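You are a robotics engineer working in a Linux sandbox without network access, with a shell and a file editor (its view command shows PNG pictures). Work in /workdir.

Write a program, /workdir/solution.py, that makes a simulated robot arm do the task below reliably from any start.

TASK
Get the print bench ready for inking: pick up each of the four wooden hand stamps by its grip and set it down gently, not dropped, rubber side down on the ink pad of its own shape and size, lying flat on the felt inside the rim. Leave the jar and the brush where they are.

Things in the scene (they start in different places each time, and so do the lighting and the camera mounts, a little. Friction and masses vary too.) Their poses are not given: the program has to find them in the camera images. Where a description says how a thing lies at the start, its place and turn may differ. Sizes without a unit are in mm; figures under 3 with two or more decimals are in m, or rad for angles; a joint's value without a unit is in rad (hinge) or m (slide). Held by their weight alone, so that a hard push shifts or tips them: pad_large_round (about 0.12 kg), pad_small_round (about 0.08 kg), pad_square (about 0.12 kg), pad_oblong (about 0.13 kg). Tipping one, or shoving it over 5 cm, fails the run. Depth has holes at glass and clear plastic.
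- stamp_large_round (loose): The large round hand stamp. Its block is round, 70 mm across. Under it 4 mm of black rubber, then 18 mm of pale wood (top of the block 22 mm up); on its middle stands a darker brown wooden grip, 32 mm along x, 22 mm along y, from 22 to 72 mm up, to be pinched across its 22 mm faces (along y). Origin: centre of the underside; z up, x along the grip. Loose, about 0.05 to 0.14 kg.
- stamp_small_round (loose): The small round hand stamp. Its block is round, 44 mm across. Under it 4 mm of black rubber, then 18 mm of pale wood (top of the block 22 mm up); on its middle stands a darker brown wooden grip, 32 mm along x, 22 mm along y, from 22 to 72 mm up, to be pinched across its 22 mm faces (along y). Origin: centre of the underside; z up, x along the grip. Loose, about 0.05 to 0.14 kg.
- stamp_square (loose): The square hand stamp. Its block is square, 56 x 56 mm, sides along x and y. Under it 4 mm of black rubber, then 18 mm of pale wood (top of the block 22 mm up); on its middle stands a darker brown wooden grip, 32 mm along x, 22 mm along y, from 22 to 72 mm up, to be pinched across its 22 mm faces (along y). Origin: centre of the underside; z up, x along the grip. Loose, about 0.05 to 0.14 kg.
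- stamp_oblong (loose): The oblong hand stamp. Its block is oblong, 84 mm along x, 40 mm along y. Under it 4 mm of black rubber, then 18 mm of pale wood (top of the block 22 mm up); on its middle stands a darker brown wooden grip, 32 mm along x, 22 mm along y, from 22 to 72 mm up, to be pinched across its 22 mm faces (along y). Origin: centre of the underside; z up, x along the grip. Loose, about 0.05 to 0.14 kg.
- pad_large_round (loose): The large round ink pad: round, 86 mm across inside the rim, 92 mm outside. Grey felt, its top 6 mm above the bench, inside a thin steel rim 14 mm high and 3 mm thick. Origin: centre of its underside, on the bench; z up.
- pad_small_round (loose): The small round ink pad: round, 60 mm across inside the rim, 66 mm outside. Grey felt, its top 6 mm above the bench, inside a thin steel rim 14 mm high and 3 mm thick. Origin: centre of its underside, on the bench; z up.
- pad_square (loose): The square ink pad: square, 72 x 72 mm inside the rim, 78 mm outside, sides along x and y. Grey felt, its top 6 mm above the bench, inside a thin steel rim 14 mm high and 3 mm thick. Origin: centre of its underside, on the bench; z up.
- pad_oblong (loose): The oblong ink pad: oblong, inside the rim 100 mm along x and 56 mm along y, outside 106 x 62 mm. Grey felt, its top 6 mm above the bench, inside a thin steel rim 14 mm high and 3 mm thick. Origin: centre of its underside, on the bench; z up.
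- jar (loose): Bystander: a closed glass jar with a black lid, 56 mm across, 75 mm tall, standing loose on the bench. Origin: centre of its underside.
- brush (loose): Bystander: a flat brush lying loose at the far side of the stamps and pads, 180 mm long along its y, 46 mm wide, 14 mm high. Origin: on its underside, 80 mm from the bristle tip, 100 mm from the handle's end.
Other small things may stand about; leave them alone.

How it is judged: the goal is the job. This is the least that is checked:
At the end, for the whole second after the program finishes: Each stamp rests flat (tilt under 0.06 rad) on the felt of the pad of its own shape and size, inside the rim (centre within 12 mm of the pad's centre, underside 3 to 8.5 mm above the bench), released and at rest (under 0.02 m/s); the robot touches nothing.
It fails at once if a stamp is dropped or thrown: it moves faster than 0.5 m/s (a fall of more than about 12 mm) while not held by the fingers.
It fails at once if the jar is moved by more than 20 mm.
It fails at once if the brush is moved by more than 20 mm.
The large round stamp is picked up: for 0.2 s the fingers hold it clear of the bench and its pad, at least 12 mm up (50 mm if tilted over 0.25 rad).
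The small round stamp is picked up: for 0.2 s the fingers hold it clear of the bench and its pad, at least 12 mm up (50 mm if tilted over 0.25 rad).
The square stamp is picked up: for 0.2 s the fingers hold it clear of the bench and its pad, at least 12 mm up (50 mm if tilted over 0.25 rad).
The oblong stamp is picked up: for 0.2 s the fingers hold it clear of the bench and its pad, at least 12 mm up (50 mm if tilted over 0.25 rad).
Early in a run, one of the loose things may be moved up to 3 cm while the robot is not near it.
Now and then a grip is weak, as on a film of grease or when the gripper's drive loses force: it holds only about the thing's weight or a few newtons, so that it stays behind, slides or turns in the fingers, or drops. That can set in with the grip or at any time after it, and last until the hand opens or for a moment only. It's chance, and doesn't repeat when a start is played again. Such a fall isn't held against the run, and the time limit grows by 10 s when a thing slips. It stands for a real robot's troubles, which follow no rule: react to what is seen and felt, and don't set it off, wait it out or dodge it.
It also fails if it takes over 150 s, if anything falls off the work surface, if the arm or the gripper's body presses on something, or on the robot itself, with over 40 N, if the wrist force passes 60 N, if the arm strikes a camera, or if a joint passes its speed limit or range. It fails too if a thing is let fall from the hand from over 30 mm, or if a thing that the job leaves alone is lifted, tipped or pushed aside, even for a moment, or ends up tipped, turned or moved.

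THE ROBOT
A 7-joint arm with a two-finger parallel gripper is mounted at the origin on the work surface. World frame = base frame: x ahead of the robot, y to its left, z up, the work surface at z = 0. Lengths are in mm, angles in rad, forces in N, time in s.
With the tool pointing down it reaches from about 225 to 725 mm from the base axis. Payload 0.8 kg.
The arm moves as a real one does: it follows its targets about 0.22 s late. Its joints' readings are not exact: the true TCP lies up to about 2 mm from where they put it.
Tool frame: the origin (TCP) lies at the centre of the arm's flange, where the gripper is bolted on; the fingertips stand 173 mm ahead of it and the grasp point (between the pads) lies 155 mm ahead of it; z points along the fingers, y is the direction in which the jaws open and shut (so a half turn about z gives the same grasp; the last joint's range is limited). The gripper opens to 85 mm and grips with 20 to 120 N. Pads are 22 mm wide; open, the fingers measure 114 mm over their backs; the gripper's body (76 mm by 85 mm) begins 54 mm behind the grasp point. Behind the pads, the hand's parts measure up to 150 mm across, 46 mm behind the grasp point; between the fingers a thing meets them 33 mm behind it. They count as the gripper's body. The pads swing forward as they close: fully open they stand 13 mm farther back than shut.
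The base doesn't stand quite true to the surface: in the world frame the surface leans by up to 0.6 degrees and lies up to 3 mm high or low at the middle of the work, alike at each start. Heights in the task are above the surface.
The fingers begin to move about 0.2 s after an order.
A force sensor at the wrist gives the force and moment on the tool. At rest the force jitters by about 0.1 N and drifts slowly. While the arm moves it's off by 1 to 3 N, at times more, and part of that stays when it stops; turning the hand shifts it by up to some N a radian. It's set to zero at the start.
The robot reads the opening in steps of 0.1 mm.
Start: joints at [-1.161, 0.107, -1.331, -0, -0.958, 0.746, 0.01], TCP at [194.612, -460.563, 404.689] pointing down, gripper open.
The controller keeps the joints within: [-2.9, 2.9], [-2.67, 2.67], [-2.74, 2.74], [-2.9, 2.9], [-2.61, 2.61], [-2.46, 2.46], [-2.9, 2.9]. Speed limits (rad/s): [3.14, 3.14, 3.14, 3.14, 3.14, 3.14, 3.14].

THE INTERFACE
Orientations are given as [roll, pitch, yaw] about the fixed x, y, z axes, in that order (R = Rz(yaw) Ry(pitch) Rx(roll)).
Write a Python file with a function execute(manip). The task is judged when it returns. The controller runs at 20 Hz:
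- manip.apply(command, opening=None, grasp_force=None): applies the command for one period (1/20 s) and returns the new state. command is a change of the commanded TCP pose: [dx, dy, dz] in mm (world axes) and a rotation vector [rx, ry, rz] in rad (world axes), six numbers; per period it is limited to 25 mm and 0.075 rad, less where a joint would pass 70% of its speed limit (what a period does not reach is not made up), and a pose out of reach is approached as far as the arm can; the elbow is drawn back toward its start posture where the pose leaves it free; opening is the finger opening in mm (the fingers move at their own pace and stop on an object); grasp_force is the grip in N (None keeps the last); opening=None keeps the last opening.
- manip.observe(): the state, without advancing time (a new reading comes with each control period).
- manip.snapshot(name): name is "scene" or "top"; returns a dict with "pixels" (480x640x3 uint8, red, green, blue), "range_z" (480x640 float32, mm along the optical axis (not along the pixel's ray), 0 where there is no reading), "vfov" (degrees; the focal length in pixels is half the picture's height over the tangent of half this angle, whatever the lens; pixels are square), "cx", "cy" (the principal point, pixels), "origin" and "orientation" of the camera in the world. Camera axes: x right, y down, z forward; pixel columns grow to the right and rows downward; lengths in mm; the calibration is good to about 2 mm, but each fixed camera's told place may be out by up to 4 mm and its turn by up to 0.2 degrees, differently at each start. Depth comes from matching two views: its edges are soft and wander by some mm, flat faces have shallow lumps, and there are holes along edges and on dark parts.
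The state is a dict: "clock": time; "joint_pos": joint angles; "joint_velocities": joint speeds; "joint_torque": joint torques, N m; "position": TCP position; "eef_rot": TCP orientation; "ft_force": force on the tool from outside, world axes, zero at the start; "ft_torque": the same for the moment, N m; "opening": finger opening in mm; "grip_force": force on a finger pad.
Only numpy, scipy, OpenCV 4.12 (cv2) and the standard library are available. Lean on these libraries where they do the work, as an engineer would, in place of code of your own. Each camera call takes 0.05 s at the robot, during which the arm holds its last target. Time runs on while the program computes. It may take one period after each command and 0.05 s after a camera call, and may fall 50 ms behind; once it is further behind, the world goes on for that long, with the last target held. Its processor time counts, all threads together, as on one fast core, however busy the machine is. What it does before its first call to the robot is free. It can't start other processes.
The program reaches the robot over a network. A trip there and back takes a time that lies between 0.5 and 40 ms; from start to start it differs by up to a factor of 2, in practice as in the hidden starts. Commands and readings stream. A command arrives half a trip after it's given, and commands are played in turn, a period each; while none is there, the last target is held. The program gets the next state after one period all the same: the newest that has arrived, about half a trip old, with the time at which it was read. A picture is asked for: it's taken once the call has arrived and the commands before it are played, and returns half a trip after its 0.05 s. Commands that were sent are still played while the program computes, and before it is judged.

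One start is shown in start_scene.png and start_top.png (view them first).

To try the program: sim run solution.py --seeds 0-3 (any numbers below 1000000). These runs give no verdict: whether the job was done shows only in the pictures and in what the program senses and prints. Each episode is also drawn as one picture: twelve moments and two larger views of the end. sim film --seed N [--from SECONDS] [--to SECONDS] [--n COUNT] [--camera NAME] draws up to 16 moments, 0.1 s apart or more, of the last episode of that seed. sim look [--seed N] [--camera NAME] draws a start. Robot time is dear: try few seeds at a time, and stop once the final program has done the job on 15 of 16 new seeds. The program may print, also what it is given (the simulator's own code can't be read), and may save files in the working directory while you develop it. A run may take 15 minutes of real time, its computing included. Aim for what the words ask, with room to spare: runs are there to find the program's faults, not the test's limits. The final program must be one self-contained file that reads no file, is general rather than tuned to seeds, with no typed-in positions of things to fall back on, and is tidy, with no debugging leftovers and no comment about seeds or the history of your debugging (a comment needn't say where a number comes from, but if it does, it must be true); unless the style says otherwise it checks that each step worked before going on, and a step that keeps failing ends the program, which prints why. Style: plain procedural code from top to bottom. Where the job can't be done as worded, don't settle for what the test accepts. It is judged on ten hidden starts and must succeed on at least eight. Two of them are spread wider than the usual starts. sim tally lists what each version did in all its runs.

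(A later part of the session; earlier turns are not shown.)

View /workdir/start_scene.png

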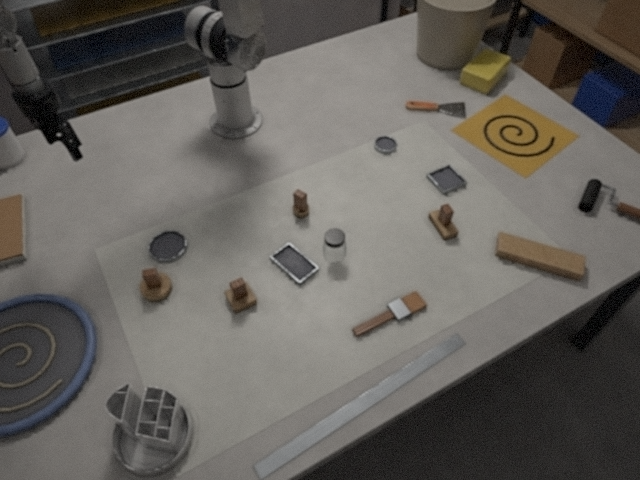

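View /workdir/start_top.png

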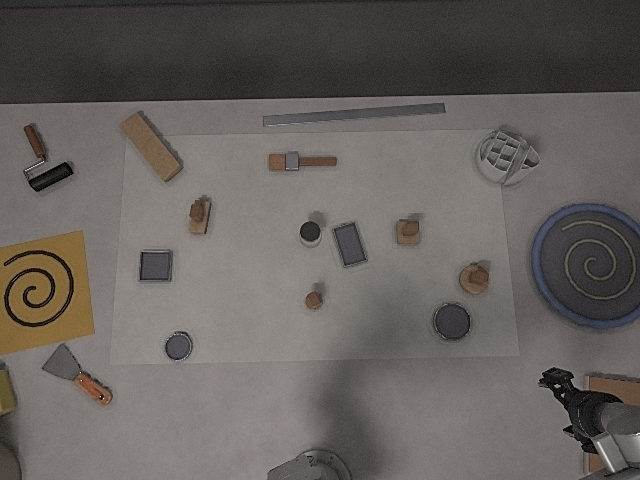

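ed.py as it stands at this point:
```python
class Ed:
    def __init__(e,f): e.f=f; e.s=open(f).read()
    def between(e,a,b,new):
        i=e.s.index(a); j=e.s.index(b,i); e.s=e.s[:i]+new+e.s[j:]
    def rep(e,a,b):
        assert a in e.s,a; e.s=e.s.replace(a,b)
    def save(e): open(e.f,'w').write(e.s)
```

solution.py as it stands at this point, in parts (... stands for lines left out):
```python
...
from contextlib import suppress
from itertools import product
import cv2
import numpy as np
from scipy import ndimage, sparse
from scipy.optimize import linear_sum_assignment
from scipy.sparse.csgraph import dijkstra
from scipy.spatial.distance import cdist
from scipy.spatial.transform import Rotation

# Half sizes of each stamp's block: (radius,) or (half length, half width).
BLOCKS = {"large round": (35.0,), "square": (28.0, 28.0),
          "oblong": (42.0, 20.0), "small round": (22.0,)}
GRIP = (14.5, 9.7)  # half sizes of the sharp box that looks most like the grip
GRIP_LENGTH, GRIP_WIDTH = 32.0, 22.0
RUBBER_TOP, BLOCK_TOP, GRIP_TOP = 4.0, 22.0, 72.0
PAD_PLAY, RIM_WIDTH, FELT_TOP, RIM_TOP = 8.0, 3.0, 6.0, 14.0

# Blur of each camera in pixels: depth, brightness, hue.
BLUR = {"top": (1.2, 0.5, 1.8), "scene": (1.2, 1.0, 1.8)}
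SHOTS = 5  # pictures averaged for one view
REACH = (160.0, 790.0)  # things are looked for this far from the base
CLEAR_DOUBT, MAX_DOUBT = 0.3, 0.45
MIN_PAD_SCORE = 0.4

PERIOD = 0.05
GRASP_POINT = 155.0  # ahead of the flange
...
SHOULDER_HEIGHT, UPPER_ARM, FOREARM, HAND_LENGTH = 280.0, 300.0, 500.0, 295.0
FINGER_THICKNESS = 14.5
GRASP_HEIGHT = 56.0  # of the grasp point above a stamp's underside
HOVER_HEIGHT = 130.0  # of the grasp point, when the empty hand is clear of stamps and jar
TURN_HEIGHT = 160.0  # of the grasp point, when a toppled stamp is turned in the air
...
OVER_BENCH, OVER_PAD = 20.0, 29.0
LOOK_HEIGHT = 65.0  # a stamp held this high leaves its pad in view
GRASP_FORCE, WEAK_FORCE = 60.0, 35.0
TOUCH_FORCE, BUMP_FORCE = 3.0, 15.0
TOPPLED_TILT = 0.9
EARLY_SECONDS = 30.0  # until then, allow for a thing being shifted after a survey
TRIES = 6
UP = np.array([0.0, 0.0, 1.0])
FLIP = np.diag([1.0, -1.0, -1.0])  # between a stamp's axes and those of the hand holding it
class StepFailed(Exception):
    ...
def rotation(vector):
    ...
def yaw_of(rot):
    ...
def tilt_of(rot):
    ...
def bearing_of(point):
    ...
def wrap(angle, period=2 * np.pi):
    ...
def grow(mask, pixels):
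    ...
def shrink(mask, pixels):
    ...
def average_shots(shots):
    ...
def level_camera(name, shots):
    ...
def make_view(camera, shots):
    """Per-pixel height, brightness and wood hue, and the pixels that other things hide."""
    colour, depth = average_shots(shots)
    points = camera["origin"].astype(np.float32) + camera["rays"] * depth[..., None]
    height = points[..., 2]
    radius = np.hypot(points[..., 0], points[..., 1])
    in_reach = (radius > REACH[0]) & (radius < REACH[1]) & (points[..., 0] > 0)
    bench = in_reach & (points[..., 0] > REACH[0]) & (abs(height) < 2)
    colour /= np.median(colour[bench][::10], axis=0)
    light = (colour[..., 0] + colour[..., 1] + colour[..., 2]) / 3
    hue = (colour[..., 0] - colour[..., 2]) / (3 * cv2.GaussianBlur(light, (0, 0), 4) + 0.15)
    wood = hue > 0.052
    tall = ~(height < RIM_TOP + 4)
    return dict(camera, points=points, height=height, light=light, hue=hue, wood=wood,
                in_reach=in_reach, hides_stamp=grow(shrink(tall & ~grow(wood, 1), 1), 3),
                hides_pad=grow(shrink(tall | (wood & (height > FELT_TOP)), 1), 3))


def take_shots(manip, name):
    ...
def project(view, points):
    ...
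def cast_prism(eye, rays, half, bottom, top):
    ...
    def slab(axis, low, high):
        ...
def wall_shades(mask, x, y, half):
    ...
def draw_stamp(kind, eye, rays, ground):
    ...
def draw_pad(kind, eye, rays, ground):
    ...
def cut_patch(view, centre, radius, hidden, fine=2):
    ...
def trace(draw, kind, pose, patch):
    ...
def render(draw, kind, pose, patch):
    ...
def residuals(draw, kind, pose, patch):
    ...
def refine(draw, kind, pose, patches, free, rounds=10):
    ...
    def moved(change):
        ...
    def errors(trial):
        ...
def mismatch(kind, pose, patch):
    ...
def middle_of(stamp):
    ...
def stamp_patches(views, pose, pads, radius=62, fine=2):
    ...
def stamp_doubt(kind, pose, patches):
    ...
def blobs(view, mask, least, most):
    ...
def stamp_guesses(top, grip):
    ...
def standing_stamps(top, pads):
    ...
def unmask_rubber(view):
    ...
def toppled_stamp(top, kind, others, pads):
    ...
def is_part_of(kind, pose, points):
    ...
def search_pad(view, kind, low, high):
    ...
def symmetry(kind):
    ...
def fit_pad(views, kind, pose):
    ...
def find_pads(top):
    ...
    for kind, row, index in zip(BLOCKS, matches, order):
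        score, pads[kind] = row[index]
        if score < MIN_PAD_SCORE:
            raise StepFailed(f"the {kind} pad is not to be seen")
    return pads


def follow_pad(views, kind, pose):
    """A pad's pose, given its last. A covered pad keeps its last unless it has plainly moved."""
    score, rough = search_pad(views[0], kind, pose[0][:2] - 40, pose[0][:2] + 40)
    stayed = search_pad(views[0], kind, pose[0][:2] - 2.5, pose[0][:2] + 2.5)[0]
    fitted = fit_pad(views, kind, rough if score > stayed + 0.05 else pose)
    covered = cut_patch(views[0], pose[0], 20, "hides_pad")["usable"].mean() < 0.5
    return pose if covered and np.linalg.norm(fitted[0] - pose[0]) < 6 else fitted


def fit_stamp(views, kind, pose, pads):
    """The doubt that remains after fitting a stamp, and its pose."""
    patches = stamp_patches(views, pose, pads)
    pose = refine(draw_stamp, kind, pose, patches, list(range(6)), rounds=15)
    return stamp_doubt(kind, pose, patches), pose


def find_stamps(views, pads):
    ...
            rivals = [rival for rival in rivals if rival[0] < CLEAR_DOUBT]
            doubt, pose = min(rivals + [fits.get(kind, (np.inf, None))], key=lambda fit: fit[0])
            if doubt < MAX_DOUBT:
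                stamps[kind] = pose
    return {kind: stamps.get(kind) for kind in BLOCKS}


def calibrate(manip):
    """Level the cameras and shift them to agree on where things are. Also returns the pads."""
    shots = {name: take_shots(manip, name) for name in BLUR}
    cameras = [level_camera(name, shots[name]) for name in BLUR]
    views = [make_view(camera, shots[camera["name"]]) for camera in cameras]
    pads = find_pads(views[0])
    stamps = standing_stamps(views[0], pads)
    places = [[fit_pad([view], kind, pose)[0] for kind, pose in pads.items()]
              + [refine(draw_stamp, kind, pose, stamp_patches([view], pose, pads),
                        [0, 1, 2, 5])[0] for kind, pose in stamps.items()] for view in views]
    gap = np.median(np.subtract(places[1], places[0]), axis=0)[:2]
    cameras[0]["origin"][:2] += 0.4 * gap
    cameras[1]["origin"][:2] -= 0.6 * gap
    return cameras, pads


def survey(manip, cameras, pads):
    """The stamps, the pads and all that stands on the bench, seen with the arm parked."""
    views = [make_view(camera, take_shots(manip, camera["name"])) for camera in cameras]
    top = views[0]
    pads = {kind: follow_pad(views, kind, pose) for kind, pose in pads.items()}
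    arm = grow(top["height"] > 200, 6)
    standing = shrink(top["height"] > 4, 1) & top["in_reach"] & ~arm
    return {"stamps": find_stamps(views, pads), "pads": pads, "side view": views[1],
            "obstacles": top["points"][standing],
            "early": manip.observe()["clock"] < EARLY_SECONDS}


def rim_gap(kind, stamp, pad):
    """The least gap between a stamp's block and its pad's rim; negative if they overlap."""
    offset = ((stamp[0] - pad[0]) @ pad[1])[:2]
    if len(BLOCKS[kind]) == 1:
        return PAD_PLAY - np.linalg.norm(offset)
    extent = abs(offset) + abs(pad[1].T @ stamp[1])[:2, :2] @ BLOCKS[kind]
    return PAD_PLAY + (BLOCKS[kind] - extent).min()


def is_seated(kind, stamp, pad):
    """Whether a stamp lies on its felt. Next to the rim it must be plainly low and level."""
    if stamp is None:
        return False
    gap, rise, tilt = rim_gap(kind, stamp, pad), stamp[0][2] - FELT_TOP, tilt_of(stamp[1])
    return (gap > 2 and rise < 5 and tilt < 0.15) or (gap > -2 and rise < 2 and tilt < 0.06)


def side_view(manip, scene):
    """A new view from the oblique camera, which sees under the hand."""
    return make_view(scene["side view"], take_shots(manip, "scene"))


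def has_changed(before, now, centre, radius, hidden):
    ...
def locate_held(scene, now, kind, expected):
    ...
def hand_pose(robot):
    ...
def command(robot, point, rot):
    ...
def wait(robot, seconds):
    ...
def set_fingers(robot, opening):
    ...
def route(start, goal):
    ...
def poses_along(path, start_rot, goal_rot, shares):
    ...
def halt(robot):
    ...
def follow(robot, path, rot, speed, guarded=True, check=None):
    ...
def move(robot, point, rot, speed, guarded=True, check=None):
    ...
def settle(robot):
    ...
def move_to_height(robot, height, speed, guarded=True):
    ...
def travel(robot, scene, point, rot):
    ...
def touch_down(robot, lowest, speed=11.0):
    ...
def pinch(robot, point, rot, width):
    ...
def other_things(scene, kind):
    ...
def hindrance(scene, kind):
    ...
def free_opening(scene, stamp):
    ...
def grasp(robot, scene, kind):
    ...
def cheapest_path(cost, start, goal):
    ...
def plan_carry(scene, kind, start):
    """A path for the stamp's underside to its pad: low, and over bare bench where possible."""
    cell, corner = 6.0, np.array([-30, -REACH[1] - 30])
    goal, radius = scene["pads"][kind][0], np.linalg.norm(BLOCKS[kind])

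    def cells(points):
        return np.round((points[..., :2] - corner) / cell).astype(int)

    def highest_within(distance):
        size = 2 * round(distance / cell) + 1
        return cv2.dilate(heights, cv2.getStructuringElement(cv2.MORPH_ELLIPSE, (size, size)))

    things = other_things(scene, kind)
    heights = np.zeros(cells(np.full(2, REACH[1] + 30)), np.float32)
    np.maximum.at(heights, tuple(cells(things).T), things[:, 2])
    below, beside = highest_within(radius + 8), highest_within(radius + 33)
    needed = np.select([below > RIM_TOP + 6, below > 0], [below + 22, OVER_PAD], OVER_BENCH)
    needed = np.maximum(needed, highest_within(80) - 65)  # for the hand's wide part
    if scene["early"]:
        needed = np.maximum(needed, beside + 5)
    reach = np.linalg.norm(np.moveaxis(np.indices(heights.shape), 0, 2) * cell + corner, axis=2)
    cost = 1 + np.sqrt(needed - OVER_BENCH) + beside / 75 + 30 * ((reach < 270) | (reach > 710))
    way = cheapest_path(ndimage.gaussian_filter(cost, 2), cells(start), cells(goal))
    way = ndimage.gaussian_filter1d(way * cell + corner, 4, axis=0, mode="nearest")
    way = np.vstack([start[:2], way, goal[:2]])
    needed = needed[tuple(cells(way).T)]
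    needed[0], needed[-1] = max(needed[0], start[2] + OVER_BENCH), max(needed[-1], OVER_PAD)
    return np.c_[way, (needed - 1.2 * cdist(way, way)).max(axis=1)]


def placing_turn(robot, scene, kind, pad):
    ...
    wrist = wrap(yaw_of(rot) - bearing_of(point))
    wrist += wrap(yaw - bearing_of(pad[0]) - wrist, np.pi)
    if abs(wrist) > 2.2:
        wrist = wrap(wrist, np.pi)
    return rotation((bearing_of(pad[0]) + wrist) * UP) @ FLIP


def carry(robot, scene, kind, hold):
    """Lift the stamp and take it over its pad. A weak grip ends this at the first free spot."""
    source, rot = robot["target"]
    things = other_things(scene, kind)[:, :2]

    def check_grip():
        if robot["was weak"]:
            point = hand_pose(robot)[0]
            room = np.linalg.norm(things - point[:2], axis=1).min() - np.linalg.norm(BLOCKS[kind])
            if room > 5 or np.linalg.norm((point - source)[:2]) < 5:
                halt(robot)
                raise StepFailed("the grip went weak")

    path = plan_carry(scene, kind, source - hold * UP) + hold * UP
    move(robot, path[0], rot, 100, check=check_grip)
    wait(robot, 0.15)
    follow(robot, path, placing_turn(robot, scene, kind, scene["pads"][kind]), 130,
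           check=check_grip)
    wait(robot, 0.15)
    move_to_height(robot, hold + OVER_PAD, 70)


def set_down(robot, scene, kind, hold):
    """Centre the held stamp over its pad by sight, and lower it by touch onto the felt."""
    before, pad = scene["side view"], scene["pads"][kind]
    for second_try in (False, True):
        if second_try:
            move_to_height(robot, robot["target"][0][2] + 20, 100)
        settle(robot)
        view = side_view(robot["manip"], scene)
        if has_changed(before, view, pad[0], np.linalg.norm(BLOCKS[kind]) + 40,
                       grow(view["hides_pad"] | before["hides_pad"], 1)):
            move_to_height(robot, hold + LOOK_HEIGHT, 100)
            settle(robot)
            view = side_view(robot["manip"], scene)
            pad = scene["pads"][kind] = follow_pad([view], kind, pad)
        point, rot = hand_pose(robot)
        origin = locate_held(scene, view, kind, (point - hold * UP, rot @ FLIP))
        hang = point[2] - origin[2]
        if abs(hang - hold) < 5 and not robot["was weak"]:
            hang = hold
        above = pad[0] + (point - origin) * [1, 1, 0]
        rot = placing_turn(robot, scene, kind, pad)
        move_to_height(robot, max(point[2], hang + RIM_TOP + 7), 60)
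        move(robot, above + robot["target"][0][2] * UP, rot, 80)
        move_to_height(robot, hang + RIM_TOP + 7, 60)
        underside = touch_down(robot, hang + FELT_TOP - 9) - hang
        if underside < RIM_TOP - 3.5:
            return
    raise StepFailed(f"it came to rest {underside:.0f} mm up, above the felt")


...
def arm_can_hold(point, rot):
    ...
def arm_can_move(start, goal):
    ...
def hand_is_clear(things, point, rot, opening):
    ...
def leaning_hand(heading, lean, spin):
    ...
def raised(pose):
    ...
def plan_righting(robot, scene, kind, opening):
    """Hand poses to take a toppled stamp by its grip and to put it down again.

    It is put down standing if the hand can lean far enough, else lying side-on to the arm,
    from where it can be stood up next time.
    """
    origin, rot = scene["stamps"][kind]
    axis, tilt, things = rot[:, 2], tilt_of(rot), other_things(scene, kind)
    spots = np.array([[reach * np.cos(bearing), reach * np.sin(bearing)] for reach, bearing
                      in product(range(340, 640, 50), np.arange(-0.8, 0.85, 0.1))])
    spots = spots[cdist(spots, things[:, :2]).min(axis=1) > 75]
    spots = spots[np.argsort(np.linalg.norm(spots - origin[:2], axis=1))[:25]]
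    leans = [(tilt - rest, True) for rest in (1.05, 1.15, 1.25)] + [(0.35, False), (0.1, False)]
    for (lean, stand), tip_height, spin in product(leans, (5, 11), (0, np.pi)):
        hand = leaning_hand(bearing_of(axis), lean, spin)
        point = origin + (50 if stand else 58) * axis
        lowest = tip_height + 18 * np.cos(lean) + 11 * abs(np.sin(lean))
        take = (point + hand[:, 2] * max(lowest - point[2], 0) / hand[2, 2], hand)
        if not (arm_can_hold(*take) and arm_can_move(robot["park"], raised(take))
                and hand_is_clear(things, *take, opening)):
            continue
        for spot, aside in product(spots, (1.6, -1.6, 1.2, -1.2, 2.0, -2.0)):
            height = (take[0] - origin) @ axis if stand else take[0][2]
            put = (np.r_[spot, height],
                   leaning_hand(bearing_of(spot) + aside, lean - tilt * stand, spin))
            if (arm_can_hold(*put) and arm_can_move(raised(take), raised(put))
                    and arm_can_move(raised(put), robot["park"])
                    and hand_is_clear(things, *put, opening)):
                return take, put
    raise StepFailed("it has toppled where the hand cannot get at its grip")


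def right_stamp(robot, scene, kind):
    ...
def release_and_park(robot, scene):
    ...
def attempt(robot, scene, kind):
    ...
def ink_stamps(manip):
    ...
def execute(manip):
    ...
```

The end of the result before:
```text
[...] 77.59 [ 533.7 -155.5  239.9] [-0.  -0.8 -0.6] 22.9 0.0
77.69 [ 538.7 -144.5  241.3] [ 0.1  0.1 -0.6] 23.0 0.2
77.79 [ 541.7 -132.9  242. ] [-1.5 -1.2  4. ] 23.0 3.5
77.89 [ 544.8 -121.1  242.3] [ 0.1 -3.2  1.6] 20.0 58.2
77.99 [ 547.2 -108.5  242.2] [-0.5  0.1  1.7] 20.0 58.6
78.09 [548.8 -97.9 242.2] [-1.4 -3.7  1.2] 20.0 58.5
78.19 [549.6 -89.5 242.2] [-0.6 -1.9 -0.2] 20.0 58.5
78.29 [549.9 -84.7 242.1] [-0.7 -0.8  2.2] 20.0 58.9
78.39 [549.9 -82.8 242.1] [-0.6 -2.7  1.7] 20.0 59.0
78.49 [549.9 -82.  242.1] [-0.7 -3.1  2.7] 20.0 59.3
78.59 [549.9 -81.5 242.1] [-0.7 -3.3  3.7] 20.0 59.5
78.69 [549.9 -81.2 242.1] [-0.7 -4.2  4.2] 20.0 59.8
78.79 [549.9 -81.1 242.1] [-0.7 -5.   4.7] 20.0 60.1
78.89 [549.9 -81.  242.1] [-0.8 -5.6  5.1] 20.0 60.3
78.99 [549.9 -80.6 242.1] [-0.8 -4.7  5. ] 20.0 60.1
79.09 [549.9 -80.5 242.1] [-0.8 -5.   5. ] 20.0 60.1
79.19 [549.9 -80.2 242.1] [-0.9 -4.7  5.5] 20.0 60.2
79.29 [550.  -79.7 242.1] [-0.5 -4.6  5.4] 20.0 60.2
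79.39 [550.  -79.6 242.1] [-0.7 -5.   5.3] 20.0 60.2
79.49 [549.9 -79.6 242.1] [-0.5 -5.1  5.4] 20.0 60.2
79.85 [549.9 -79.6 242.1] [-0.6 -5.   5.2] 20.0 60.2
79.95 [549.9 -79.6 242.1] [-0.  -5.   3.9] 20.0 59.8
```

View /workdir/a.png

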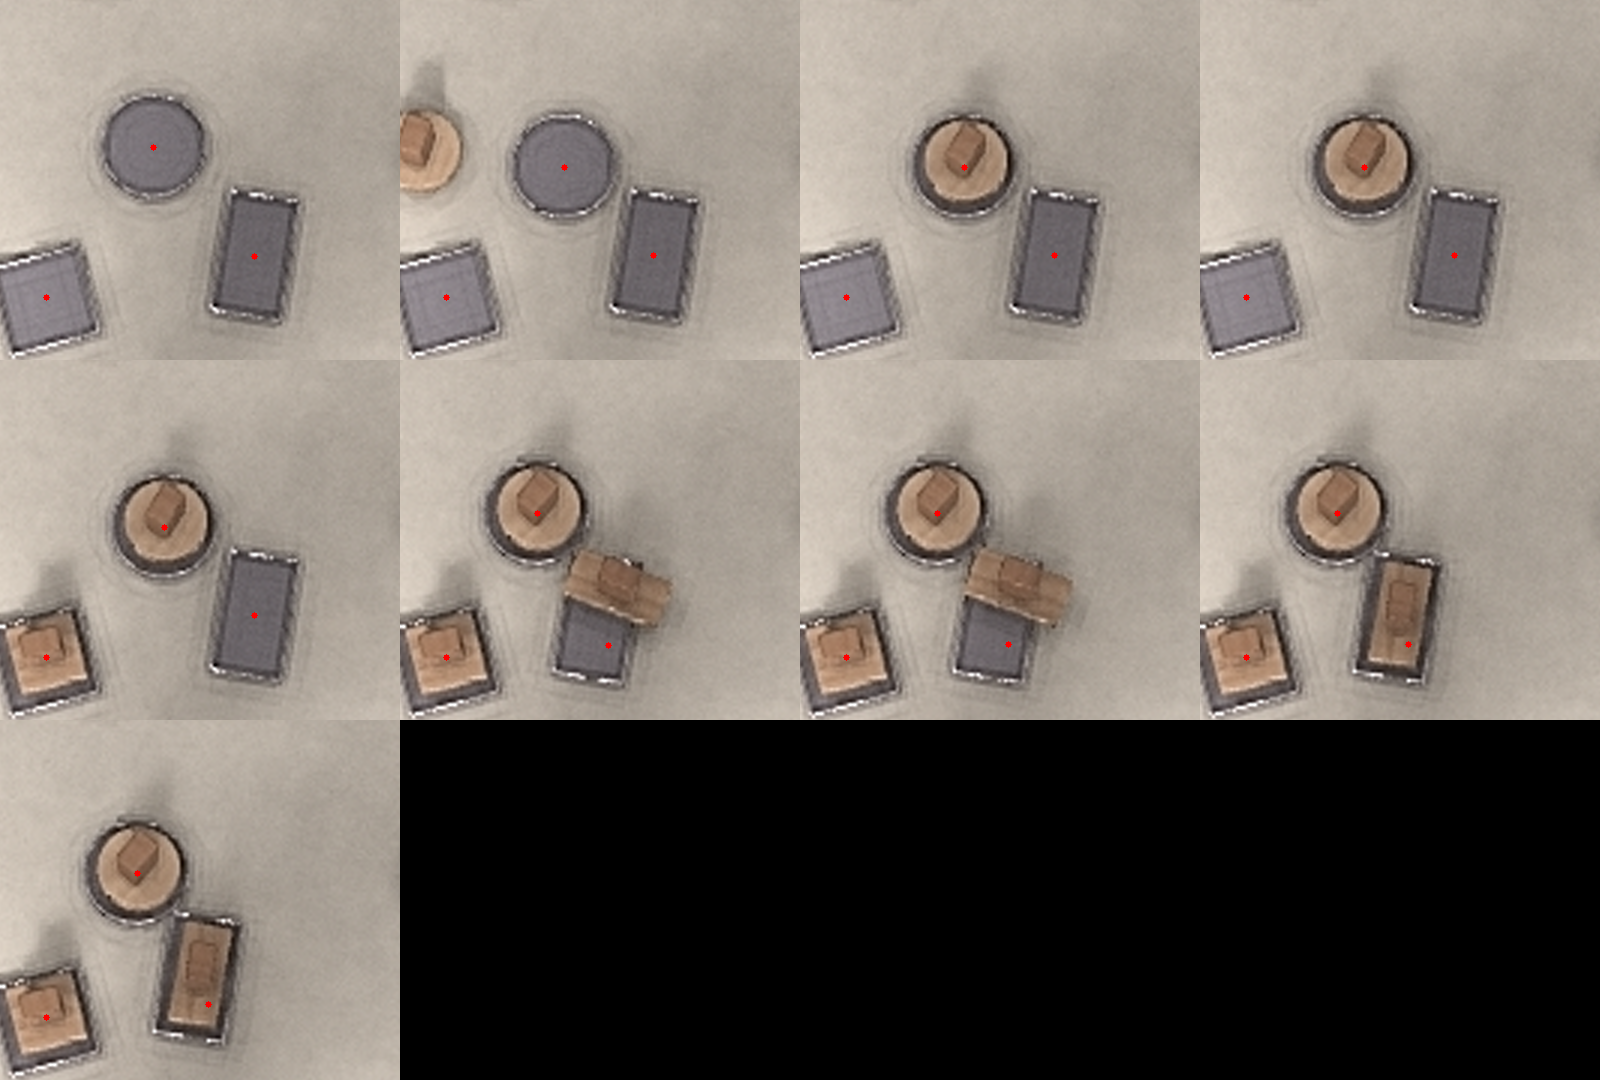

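```bash
cd /workdir; python3 - <<'E'
from ed import Ed
e=Ed('solution.py')
e.between('def follow_pad','def fit_stamp','''def follow_pad(views, kind, pose):
    """A pad's pose, given where it was before it may have been shifted."""
    score, rough = search_pad(views[0], kind, pose[0][:2] - 45, pose[0][:2] + 45)
    stayed = search_pad(views[0], kind, pose[0][:2] - 2.5, pose[0][:2] + 2.5)[0]
    return fit_pad(views, kind, rough if score > stayed + 0.08 else pose)


''')
e.between('def survey','def rim_gap','''def survey(manip, cameras, last_pads):
    """The stamps, the pads and all that stands on the bench, seen with the arm parked."""
    views = [make_view(camera, take_shots(manip, camera["name"])) for camera in cameras]
    top = views[0]
    covered = [kind for kind, pose in last_pads.items()
               if cut_patch(top, pose[0], 20, "hides_pad")["usable"].mean() < 0.5]
    pads = {kind: pose if kind in covered else follow_pad(views, kind, pose)
            for kind, pose in last_pads.items()}
    stamps = find_stamps(views, pads)
    # Little shows of a covered pad, so it is sought anew only if its stamp leaves a doubt.
    for kind in covered:
        if not is_plainly_seated(kind, stamps[kind], pads[kind]):
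            pads[kind] = follow_pad(views, kind, pads[kind])
    arm = grow(top["height"] > 200, 6)
    standing = shrink(top["height"] > 4, 1) & top["in_reach"] & ~arm
    return {"stamps": stamps, "pads": pads, "side view": views[1],
            "obstacles": top["points"][standing],
            "early": manip.observe()["clock"] < EARLY_SECONDS}


''')
e.between('def is_seated','def side_view','''def is_plainly_seated(kind, stamp, pad):
    """Whether a stamp stands level, at the felt's height, where its pad is."""
    return (stamp is not None and rim_gap(kind, stamp, pad) > -2
            and abs(stamp[0][2] - FELT_TOP) < 2.2 and tilt_of(stamp[1]) < 0.06)


def is_seated(kind, stamp, pad):
    """Whether a stamp lies on its felt. One seen clear of the rim cannot be resting on it."""
    return is_plainly_seated(kind, stamp, pad) or (
        stamp is not None and rim_gap(kind, stamp, pad) > 2
        and abs(stamp[0][2] - FELT_TOP) < 5 and tilt_of(stamp[1]) < 0.15)


''')
e.between('def carry(','def set_down','''def carry(robot, scene, kind, hold):
    """Lift the stamp and take it over its pad, or over free bench if the grip goes weak."""
    source, rot = robot["target"]
    path = plan_carry(scene, kind, source - hold * UP) + hold * UP
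    room = cdist(path[:, :2], other_things(scene, kind)[:, :2]).min(axis=1)
    free = room > np.linalg.norm(BLOCKS[kind]) + 8
    free[0] = True

    def check_grip():
        if not robot["was weak"]:
            return
        halt(robot)
        point, turned = robot["target"]
        here = np.linalg.norm(path[:, :2] - point[:2], axis=1).argmin()
        if not free[here]:
            # Go back high enough to be clear, however far the stamp has slid down.
            back = path[np.flatnonzero(free[:here])[-1]:here + 1][::-1] + 32 * UP
            move(robot, back[0], turned, 80)
            wait(robot, 0.2)
            follow(robot, back, turned, 70)
        raise StepFailed("the grip went weak")

    move(robot, path[0], rot, 100, check=check_grip)
    wait(robot, 0.15)
    follow(robot, path, placing_turn(robot, scene, kind, scene["pads"][kind]), 130,
           check=check_grip)
    wait(robot, 0.15)
    move_to_height(robot, hold + OVER_PAD, 70)


''')
e.save()
E
(cat solution.py wrap.py inj.py; echo "DROP=['oblong','small round','large round']; HIGH=[]; AT=dict(zip(BLOCKS,(80,80,70,60)))") > devinj.py; sim run devinj.py --seeds 6
cat solution.py wrap.py > dev.py; sim run dev.py --seeds 10-15 | grep -v 'la: gap -'
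```

```text
seed 6: ran (151.82 s, 8.52 s of it while the program computed)
  peaks (forces smoothed over 0.04 s; joint_speed as a share of its limit): {'wrist_N': 20.01, 'joint_speed': 0.4}
  printed:
    2.6 la: gap -475.1 z -0.4 t 0.01 pm 1.9 | sq: gap -285.7 z -0.8 t 0.01 pm 2.0 | ob: gap -249.9 z -0.7 t 0.03 pm 1.9 | sm: gap -604.3 z 0.9 t 0.01 pm 1.1
    The large round stamp: the grip went weak.
          large round t 9.9 op 54>21.8 F 59, plan len 848 max 29 high 0.00, touch 1.4 end 12.4
    18.4 la: gap -480.5 z -0.3 t 0.01 pm 20.1 | sq: gap -285.7 z -0.4 t 0.00 pm 0.1 | ob: gap -250.0 z -0.6 t 0.03 pm 0.1 | sm: gap -604.5 z 0.8 t 0.01 pm 0.2
    The large round stamp: the grip went weak.
          large round t 25.7 op 54>21.4 F 59, plan len 845 max 29 high 0.00, INJECT, touch 28.6 end 33.5
    38.4 la: gap -84.3 z -0.9 t 0.02 pm 0.2 | sq: gap -285.8 z -0.6 t 0.01 pm 0.0 | ob: gap -249.7 z -0.9 t 0.03 pm 0.1 | sm: gap -604.1 z 0.8 t 0.02 pm 0.0
          large round t 44.2 op 54>21.3 F 60, plan len 96 max 29 high 0.00, seen [-0.7  1.2  0.6], touch 5.7 end 49.3
    54.1 la: gap 6.4 z 5.3 t 0.02 pm 0.0 | sq: gap -285.9 z -0.8 t 0.01 pm 0.0 | ob: gap -249.6 z -0.8 t 0.03 pm 0.1 | sm: gap -604.2 z 0.9 t 0.02 pm 0.0
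    The square stamp: the grip went weak.
          square t 60.5 op 54>21.3 F 59, plan len 306 max 29 high 0.00, touch 5.1 end 61.5
    67.0 la: gap 6.3 z 5.5 t 0.02 pm 0.0 | sq: gap -284.9 z -0.6 t 0.00 pm 0.1 | ob: gap -249.4 z -0.6 t 0.02 pm 0.1 | sm: gap -604.5 z 1.0 t 0.01 pm 0.1
          square t 73.9 op 54>21.3 F 59, plan len 307 max 29 high 0.00, seen [-0.5  0.5  0.5], touch 5.3 end 80.9
    85.7 la: gap 6.3 z 5.4 t 0.02 pm 0.0 | sq: gap 5.8 z 5.6 t 0.01 pm 0.0 | ob: gap -249.9 z -0.6 t 0.03 pm 0.1 | sm: gap -604.4 z 0.6 t 0.01 pm 0.0
    The oblong stamp: the grip went weak.
          oblong t 90.5 op 54>21.3 F 60, plan len 268 max 29 high 0.00, INJECT, touch 30.2 end 96.0
    100.3 la: gap 6.3 z 5.4 t 0.02 pm 0.0 | sq: gap 5.7 z 5.6 t 0.01 pm 0.0 | ob: gap -96.8 z -1.3 t 0.01 pm 0.1 | sm: gap -604.3 z 1.2 t 0.00 pm 0.0
          oblong t 105.5 op 54>21.3 F 59, plan len 100 max 29 high 0.00, seen [-1.3  0.3 -0.1], touch 6.2 end 110.7
    115.1 la: gap 6.3 z 5.1 t 0.02 pm 0.0 | sq: gap 5.9 z 5.6 t 0.01 pm 0.0 | ob: gap 7.1 z 5.3 t 0.01 pm 0.0 | sm: gap -604.3 z 0.8 t 0.01 pm 0.0
    The small round stamp: the grip went weak.
          small round t 120.1 op 54>21.3 F 58, plan len 742 max 29 high 0.00, INJECT, touch 23.4 end 127.1
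    133.1 la: gap 6.3 z 5.8 t 0.02 pm 0.0 | sq: gap 5.8 z 5.9 t 0.01 pm 0.0 | ob: gap 7.1 z 5.4 t 0.01 pm 0.0 | sm: gap -59.2 z 0.6 t 0.02 pm 1.0
          small round t 139.8 op 54>21.3 F 59, plan len 71 max 29 high 0.00, seen [-0.6 -0.1  2. ], touch 5.9 end 144.7
    150.1 la: gap 6.2 z 5.5 t 0.01 pm 0.0 | sq: gap 6.1 z 5.5 t 0.01 pm 0.0 | ob: gap 7.1 z 5.3 t 0.01 pm 0.0 | sm: gap 5.9 z 7.0 t 0.02 pm 0.0
    All four stamps are seen on their pads.
    log 3328284 [-1.2 -0.1 -1.9 -0.  -1.   0.4 -1.7] [ 0.9  0.9 -0.7  0.  -0.6  1.   1.5]
seed 6 drawn, picture: /workdir/pics/film_24_6.png
1 run
seed 10: ran (74.3 s, 5.59 s of it while the program computed)
  peaks (forces smoothed over 0.04 s; joint_speed as a share of its limit): {'wrist_N': 9.12, 'joint_speed': 0.29}
  printed:
          large round t 9.0 op 54>21.2 F 60, plan len 287 max 29 high 0.00, seen [-1.   1.  -1.3], touch 6.7 end 15.7
    20.2 la: gap 7.7 z 5.6 t 0.02 pm 0.0 | sq: gap -303.9 z -0.3 t 0.02 pm 0.1 | ob: gap -285.6 z -0.9 t 0.02 pm 16.6 | sm: gap -222.3 z -2.4 t 0.04 pm 0.1
          square t 26.2 op 54>21.2 F 59, plan len 353 max 29 high 0.00, seen [ 0.3 -0.6 -0. ], touch 6.7 end 33.3
    37.7 la: gap 7.4 z 5.3 t 0.01 pm 0.0 | sq: gap 6.6 z 5.2 t 0.01 pm 0.0 | ob: gap -285.4 z -0.8 t 0.02 pm 0.1 | sm: gap -221.4 z -1.8 t 0.07 pm 0.1
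          oblong t 43.7 op 54>21.2 F 60, plan len 343 max 29 high 0.00, seen [ 1.4 -0.2  0.1], touch 5.7 end 50.9
    56.5 la: gap 7.2 z 5.5 t 0.02 pm 0.0 | sq: gap 6.7 z 5.3 t 0.01 pm 0.0 | ob: gap 6.4 z 5.2 t 0.01 pm 0.0 | sm: gap -222.2 z -1.9 t 0.06 pm 0.1
          small round t 62.0 op 54>21.3 F 59, plan len 276 max 29 high 0.00, seen [-0.3  2.   0. ], touch 6.4 end 68.6
    72.8 la: gap 7.4 z 5.8 t 0.02 pm 0.0 | sq: gap 6.7 z 5.5 t 0.01 pm 0.0 | ob: gap 6.5 z 5.3 t 0.01 pm 0.0 | sm: gap 6.9 z 5.9 t 0.02 pm 0.0
    All four stamps are seen on their pads.
    log 3314882 [-1.2 -0.2 -2.  -0.  -1.   0.4 -1. ] [ 0.7  0.7 -0.9  0.  -0.7  0.9  0.9]
seed 11: ran (96.72 s, 5.99 s of it while the program computed)
  peaks (forces smoothed over 0.04 s; joint_speed as a share of its limit): {'wrist_N': 6.17, 'joint_speed': 0.32}
  printed:
    The large round stamp: something there has moved since the survey.
          CHANGED end 6.0
    The large round stamp: the grip went weak.
          large round t 15.2 op 54>21.2 F 68, plan len 734 max 29 high 0.00, touch 1.8 end 16.1
          large round t 25.9 op 54>21.7 F 58, plan len 735 max 29 high 0.00, seen [-5.2  1.3 -1. ], touch 6.7 end 36.0
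    42.1 la: gap 7.6 z 5.3 t 0.01 pm 0.0 | sq: gap -420.9 z -0.9 t 0.02 pm 0.1 | ob: gap -128.9 z -0.5 t 0.02 pm 0.1 | sm: gap -314.4 z 1.1 t 0.02 pm 0.2
          square t 47.5 op 54>21.3 F 60, plan len 554 max 29 high 0.00, seen [ 1.  -0.9  1.4], touch 5.5 end 56.3
    60.7 la: gap 7.1 z 5.3 t 0.01 pm 0.0 | sq: gap 6.4 z 6.1 t 0.03 pm 0.0 | ob: gap -129.1 z -0.8 t 0.03 pm 0.1 | sm: gap -314.1 z 1.3 t 0.01 pm 0.1
          oblong t 66.0 op 54>21.3 F 59, plan len 185 max 29 high 0.00, seen [-1.4 -0.3  0.6], touch 5.9 end 72.5
    76.8 la: gap 7.4 z 5.3 t 0.00 pm 0.0 | sq: gap 6.9 z 5.9 t 0.02 pm 0.0 | ob: gap 6.6 z 5.8 t 0.01 pm 0.0 | sm: gap -314.1 z 1.1 t 0.01 pm 0.1
          small round t 83.1 op 54>21.3 F 59, plan len 331 max 29 high 0.00, seen [-1.8 -1.4  1.1], touch 5.9 end 90.2
    95.2 la: gap 7.5 z 5.4 t 0.00 pm 0.0 | sq: gap 6.7 z 6.0 t 0.03 pm 0.0 | ob: gap 6.6 z 5.9 t 0.01 pm 0.0 | sm: gap 5.7 z 6.9 t 0.03 pm 0.0
    All four stamps are seen on their pads.
    log 3028853 [-1.2 -0.1 -1.9 -0.  -1.   0.4 -1.9] [ 0.8  0.7 -0.9  0.  -0.7  0.8  1.4]
seed 12: ran (89.17 s, 6.46 s of it while the program computed)
  peaks (forces smoothed over 0.04 s; joint_speed as a share of its limit): {'wrist_N': 7.36, 'joint_speed': 0.45}
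  printed:
          large round t 9.2 op 54>21.3 F 59, plan len 274 max 29 high 0.00, seen [-1.   2.7 -0.9], touch 7.0 end 15.7
    20.0 la: gap 6.3 z 5.1 t 0.01 pm 0.0 | sq: gap -222.7 z -0.7 t 0.03 pm 0.2 | ob: gap -314.8 z -0.5 t 0.02 pm 0.1 | sm: gap -310.5 z 1.8 t 0.01 pm 22.1
          square t 26.4 op 54>21.3 F 60, plan len 427 max 75 high 0.11, seen [1.2 1.7 1. ], touch 5.8 end 35.0
    40.8 la: gap 6.2 z 5.2 t 0.01 pm 0.0 | sq: gap 5.8 z 5.8 t 0.02 pm 0.0 | ob: gap -314.9 z -0.7 t 0.02 pm 0.1 | sm: gap -310.7 z 1.7 t 0.03 pm 0.0
          oblong t 45.5 op 54>21.3 F 59, plan len 368 max 29 high 0.00, seen [6.9 2.9 1.5], touch 5.9 end 52.9
    57.3 la: gap 6.1 z 5.0 t 0.00 pm 0.0 | sq: gap 5.6 z 6.0 t 0.02 pm 0.0 | ob: gap 7.4 z 5.5 t 0.00 pm 0.0 | sm: gap -310.8 z 1.6 t 0.03 pm 0.0
    The small round stamp: the grip went weak.
          small round t 63.4 op 54>21.3 F 59, plan len 351 max 29 high 0.00, touch 0.8 end 64.2
    69.7 la: gap 6.1 z 5.0 t 0.00 pm 0.0 | sq: gap 6.0 z 6.1 t 0.02 pm 0.0 | ob: gap 7.3 z 5.6 t 0.01 pm 0.0 | sm: gap -310.4 z 1.7 t 0.03 pm 0.1
          small round t 75.8 op 54>21.3 F 59, plan len 349 max 29 high 0.00, seen [-0.4  3.3  3.8], touch 6.0 end 83.0
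    87.7 la: gap 6.2 z 5.2 t 0.00 pm 0.0 | sq: gap 6.1 z 6.2 t 0.01 pm 0.0 | ob: gap 7.3 z 5.6 t 0.01 pm 0.0 | sm: gap 7.6 z 5.3 t 0.03 pm 0.0
    All four stamps are seen on their pads.
    log 3154662 [-1.2 -0.1 -1.9 -0.  -1.   0.4 -1.6] [ 0.7  0.8 -0.9  0.  -0.6  0.9  1. ]
seed 13: ran (78.93 s, 4.98 s of it while the program computed)
  peaks (forces smoothed over 0.04 s; joint_speed as a share of its limit): {'wrist_N': 7.16, 'joint_speed': 0.36}
  printed:
          large round t 8.7 op 54>21.2 F 60, plan len 938 max 29 high 0.00, seen [ 1.9 -1.2 -0.8], touch 6.4 end 20.4
    26.6 la: gap 6.9 z 5.5 t 0.02 pm 0.0 | sq: gap -259.9 z -1.3 t 0.02 pm 0.1 | ob: gap -293.6 z -0.0 t 0.02 pm 24.9 | sm: gap -181.5 z -0.4 t 0.01 pm 0.1
          square t 32.1 op 54>21.0 F 60, plan len 270 max 29 high 0.00, seen [-1.2  1.7 -1.3], touch 6.2 end 38.7
    43.8 la: gap 6.8 z 5.5 t 0.01 pm 0.0 | sq: gap 4.6 z 5.1 t 0.02 pm 0.0 | ob: gap -293.2 z -0.1 t 0.01 pm 0.0 | sm: gap -181.2 z -0.4 t 0.01 pm 0.0
          oblong t 48.1 op 54>21.2 F 60, plan len 457 max 29 high 0.00, seen [-0.3  0.1  0.5], touch 5.0 end 56.2
    61.3 la: gap 6.9 z 5.6 t 0.02 pm 0.0 | sq: gap 4.3 z 5.0 t 0.03 pm 0.0 | ob: gap 7.0 z 4.9 t 0.02 pm 0.0 | sm: gap -180.9 z -0.3 t 0.01 pm 0.1
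          small round t 66.5 op 54>21.2 F 59, plan len 201 max 29 high 0.00, seen [-0.1  1.   0.1], touch 5.3 end 72.6
    77.5 la: gap 6.9 z 5.6 t 0.01 pm 0.0 | sq: gap 4.3 z 5.2 t 0.02 pm 0.0 | ob: gap 7.1 z 5.3 t 0.02 pm 0.0 | sm: gap 3.7 z 5.2 t 0.04 pm 0.0
    All four stamps are seen on their pads.
    log 3291470 [-1.2 -0.4 -2.2 -0.  -1.1  0.3 -1.7] [ 0.7  0.8 -0.9  0.  -0.7  0.9  0.9]
seed 14: ran (74.27 s, 5.22 s of it while the program computed)
  peaks (forces smoothed over 0.04 s; joint_speed as a share of its limit): {'wrist_N': 7.86, 'joint_speed': 0.29}
  printed:
          large round t 8.4 op 54>21.2 F 60, plan len 287 max 29 high 0.00, seen [-3.5  4.1 -1.3], touch 6.1 end 15.2
    20.6 la: gap 4.0 z 4.6 t 0.03 pm 0.0 | sq: gap -144.5 z -0.1 t 0.05 pm 0.1 | ob: gap -499.1 z -1.1 t 0.05 pm 0.2 | sm: gap -162.7 z -0.6 t 0.05 pm 0.1
          square t 25.3 op 54>21.2 F 59, plan len 197 max 29 high 0.00, seen [-0.2  4.3  1.4], touch 5.6 end 31.3
    35.8 la: gap 4.4 z 4.6 t 0.01 pm 0.0 | sq: gap 6.1 z 5.9 t 0.02 pm 0.0 | ob: gap -498.9 z -1.0 t 0.05 pm 0.1 | sm: gap -162.7 z -0.4 t 0.04 pm 0.0
          oblong t 43.0 op 54>21.2 F 60, plan len 589 max 29 high 0.00, seen [-7.4  2.3 -0.7], touch 6.5 end 52.1
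    56.5 la: gap 4.2 z 4.8 t 0.02 pm 0.0 | sq: gap 6.1 z 5.9 t 0.01 pm 0.0 | ob: gap 6.0 z 6.0 t 0.02 pm 0.0 | sm: gap -162.6 z -0.0 t 0.04 pm 0.1
          small round t 62.6 op 54>21.2 F 60, plan len 182 max 29 high 0.00, seen [-2.2  4.4  1.1], touch 6.2 end 68.5
    72.8 la: gap 4.3 z 4.7 t 0.01 pm 0.0 | sq: gap 6.2 z 5.8 t 0.02 pm 0.0 | ob: gap 6.1 z 6.3 t 0.02 pm 0.0 | sm: gap 6.9 z 5.4 t 0.02 pm 0.0
    All four stamps are seen on their pads.
    log 3262745 [-1.2 -0.  -1.8 -0.  -1.   0.4 -1.3] [ 0.6  0.8 -0.8  0.  -0.6  0.9  1.2]
seed 15: ran (75.08 s, 5.41 s of it while the program computed)
  peaks (forces smoothed over 0.04 s; joint_speed as a share of its limit): {'wrist_N': 6.63, 'joint_speed': 0.51}
  printed:
          large round t 9.9 op 54>21.0 F 60, plan len 188 max 29 high 0.00, seen [ 2.4  2.2 -0.1], touch 6.1 end 15.8
    21.1 la: gap 7.4 z 4.6 t 0.01 pm 0.0 | sq: gap -178.9 z -0.5 t 0.02 pm 0.5 | ob: gap -163.9 z -1.7 t 0.02 pm 0.1 | sm: gap -433.5 z 0.5 t 0.04 pm 0.2
          square t 25.9 op 54>21.2 F 59, plan len 194 max 29 high 0.00, seen [2.3 2.9 1.3], touch 5.8 end 32.1
    36.5 la: gap 7.5 z 5.3 t 0.01 pm 0.0 | sq: gap 5.1 z 5.6 t 0.01 pm 0.0 | ob: gap -163.8 z -1.6 t 0.02 pm 0.0 | sm: gap -433.4 z 0.8 t 0.04 pm 0.1
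          oblong t 42.9 op 54>21.2 F 59, plan len 212 max 29 high 0.00, seen [3.2 3.3 0.2], touch 6.5 end 49.0
    53.6 la: gap 7.5 z 4.9 t 0.01 pm 0.0 | sq: gap 5.1 z 5.6 t 0.01 pm 0.0 | ob: gap 6.7 z 4.9 t 0.00 pm 0.0 | sm: gap -433.5 z 0.4 t 0.04 pm 0.1
          small round t 59.3 op 54>21.2 F 59, plan len 467 max 29 high 0.00, seen [1.9 1.8 3.6], touch 5.0 end 67.4
    73.6 la: gap 7.0 z 4.7 t 0.02 pm 0.0 | sq: gap 5.1 z 5.5 t 0.01 pm 0.0 | ob: gap 6.9 z 5.0 t 0.01 pm 0.0 | sm: gap 7.2 z 8.0 t 0.01 pm 0.0
    All four stamps are seen on their pads.
    log 3011512 [-1.2 -0.  -1.8 -0.  -1.   0.4 -2.2] [ 0.7  0.7 -0.9  0.  -0.7  0.8  1.4]
seed 10 drawn, picture: /workdir/pics/film_30_10.png
seed 11 drawn, picture: /workdir/pics/film_30_11.png
seed 12 drawn, picture: /workdir/pics/film_30_12.png
seed 13 drawn, picture: /workdir/pics/film_30_13.png
seed 14 drawn, picture: /workdir/pics/film_30_14.png
seed 15 drawn, picture: /workdir/pics/film_30_15.png
6 run
```

```bash
cd /workdir; python3 - <<'E'
from ed import Ed
e=Ed('solution.py')
e.between('    arm = grow(top["height"] > 200','            "early"','''    return {"stamps": stamps, "pads": pads, "side view": views[1], "obstacles": find_obstacles(top),
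''')
e.rep('def calibrate','''def find_obstacles(top):
    """Points of all that stands on the bench. A hole in the depth is taken for the jar's glass."""
    arm = grow(top["height"] > 200, 6)
    solid = top["points"][shrink(top["height"] > 4, 1) & top["in_reach"] & ~arm]
    rays = top["rays"][shrink(np.isnan(top["height"]), 2) & ~arm]
    glass = top["origin"] + rays * (15 - top["origin"][2]) / rays[:, 2:]
    glass[:, 2] = JAR_TOP
    return np.vstack([solid, glass[is_in_reach(glass)]])


def calibrate''')
e.between('    radius = np.hypot(points[..., 0]','    bench = in_reach','    in_reach = is_in_reach(points)\n')
e.rep('def grow(','''def is_in_reach(points):
    radius = np.hypot(points[..., 0], points[..., 1])
    return (radius > REACH[0]) & (radius < REACH[1]) & (points[..., 0] > 0)


def grow(''')
e.rep('= 8.0, 3.0, 6.0, 14.0\n','= 8.0, 3.0, 6.0, 14.0\nJAR_TOP = 75.0\n')
e.rep('highest_within(radius + 8), highest_within(radius + 33)','highest_within(radius + 15), highest_within(radius + 38)')
e.save()
E
(cat solution.py wrap.py inj.py | sed 's/^    for (lean, stand), tip_height/    if kind not in _J: _J[kind]=1; leans=leans[3:]\n&/'; echo "DROP=HIGH=['large round']") > devinj.py; sim run devinj.py --seeds 13
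sed -i "s/^DROP=HIGH=.*/DROP=HIGH=['small round']/" devinj.py; sim run devinj.py --seeds 15; awk 'length>100' solution.py; wc -l solution.py
```

```text
seed 13: ran (37.99 s, 12.72 s of it while the program computed)
  peaks (forces smoothed over 0.04 s; joint_speed as a share of its limit): {'wrist_N': 2.97, 'joint_speed': 0.21}
  printed:
    3.0 la: gap -628.2 z -0.7 t 0.01 pm 1.4 | sq: gap -259.6 z -0.7 t 0.01 pm 1.0 | ob: gap -314.0 z 0.2 t 0.01 pm 0.6 | sm: gap -181.1 z -0.3 t 0.01 pm 2.7
    The large round stamp: the grip went weak.
          large round t 8.8 op 54>21.0 F 60, plan len 953 max 29 high 0.00, INJECT end 14.3
    19.8 la: gap -416.9 z 39.3 t 2.00 pm 0.0 | sq: gap -259.6 z -0.9 t 0.00 pm 0.1 | ob: gap -293.0 z -0.1 t 0.02 pm 24.9 | sm: gap -181.0 z -0.5 t 0.01 pm 0.0
    The large round stamp: it has toppled where the hand cannot get at its grip.
           end 19.8
    22.8 la: gap -416.8 z 39.5 t 2.01 pm 0.0 | sq: gap -259.9 z -0.9 t 0.01 pm 0.1 | ob: gap -293.0 z -0.3 t 0.02 pm 0.1 | sm: gap -181.3 z -0.6 t 0.01 pm 0.1
    The large round stamp: it has toppled where the hand cannot get at its grip.
           end 22.8
    26.3 la: gap -416.8 z 39.5 t 2.01 pm 0.0 | sq: gap -259.9 z -1.1 t 0.01 pm 0.1 | ob: gap -293.0 z -0.1 t 0.01 pm 0.0 | sm: gap -181.3 z -0.5 t 0.01 pm 0.0
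    The large round stamp: it has toppled where the hand cannot get at its grip.
           end 26.3
    29.8 la: gap -416.7 z 39.3 t 2.00 pm 0.0 | sq: gap -259.8 z -1.1 t 0.01 pm 0.0 | ob: gap -293.1 z -0.3 t 0.01 pm 0.1 | sm: gap -181.7 z 0.0 t 0.01 pm 0.0
    The large round stamp: it has toppled where the hand cannot get at its grip.
           end 29.8
    33.2 la: gap -416.7 z 39.6 t 2.01 pm 0.0 | sq: gap -259.9 z -0.7 t 0.01 pm 0.0 | ob: gap -292.8 z -0.1 t 0.01 pm 0.1 | sm: gap -181.2 z -0.7 t 0.01 pm 0.0
    The large round stamp: it has toppled where the hand cannot get at its grip.
           end 33.2
    36.6 la: gap -416.8 z 39.3 t 2.00 pm 0.0 | sq: gap -259.9 z -0.9 t 0.01 pm 0.0 | ob: gap -293.0 z -0.2 t 0.01 pm 0.1 | sm: gap -181.3 z -0.5 t 0.01 pm 0.0
    Stopped: after 6 tries at the large round stamp, it is not on its pad.
    log 3291470 [-1.2 -0.5 -2.1 -0.  -1.2  0.4 -1.2] [-0.2  0.4 -1.3  0.  -0.8  0.7  0. ]
seed 13 drawn, picture: /workdir/pics/film_31_13.png
1 run
seed 15: stopped at 10.07 s: the program stopped with an error, or used up its computing time (10.07 s, 1.92 s of it while the program computed)
  peaks (forces smoothed over 0.04 s; joint_speed as a share of its limit): {'wrist_N': 2.81, 'joint_speed': 0.37}
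  printed:
    Traceback (most recent call last):
      File "/workdir/devinj.py", line 1054, in execute
        try: _execute(m)
             ~~~~~~~~^^^
      File "/workdir/devinj.py", line 1011, in execute
        ink_stamps(manip)
        ~~~~~~~~~~^^^^^^^
      File "/workdir/devinj.py", line 1006, in ink_stamps
        attempt(robot, scene, kind)
        ~~~~~~~^^^^^^^^^^^^^^^^^^^^
      File "/workdir/devinj.py", line 977, in attempt
        carry(robot, scene, kind, hold)
        ~~~~~^^^^^^^^^^^^^^^^^^^^^^^^^^
      File "/workdir/devinj.py", line 1066, in carry
        try: return _carry(r,s,k,h)
                    ~~~~~~^^^^^^^^^
      File "/workdir/devinj.py", line 810, in carry
        path = plan_carry(scene, kind, source - hold * UP) + hold * UP
               ~~~~~~~~~~^^^^^^^^^^^^^^^^^^^^^^^^^^^^^^^^^
      File "/workdir/devinj.py", line 1071, in plan_carry
        _J['at']=r[int(len(r)*.5),:2] if k in HIGH else r[np.argmin(abs(np.linalg.norm(r[:,:2]-r[-1,:2],axis=1)-AT[k])),:2]
                                                                                                                ^^
    NameError: name 'AT' is not defined
    3.0 la: gap -163.2 z 0.2 t 0.02 pm 0.5 | sq: gap -178.9 z -0.7 t 0.02 pm 1.3 | ob: gap -163.5 z -1.7 t 0.02 pm 1.9 | sm: gap -408.0 z 0.8 t 0.04 pm 0.3
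    log 3011512 [-1.2  0.1 -1.3 -0.  -1.   0.6  0. ] [ 0.7  0.6 -1.1  0.  -0.7  0.8  1.4]
seed 15 drawn, picture: /workdir/pics/film_32_15.png
1 run
1013 solution.py
```

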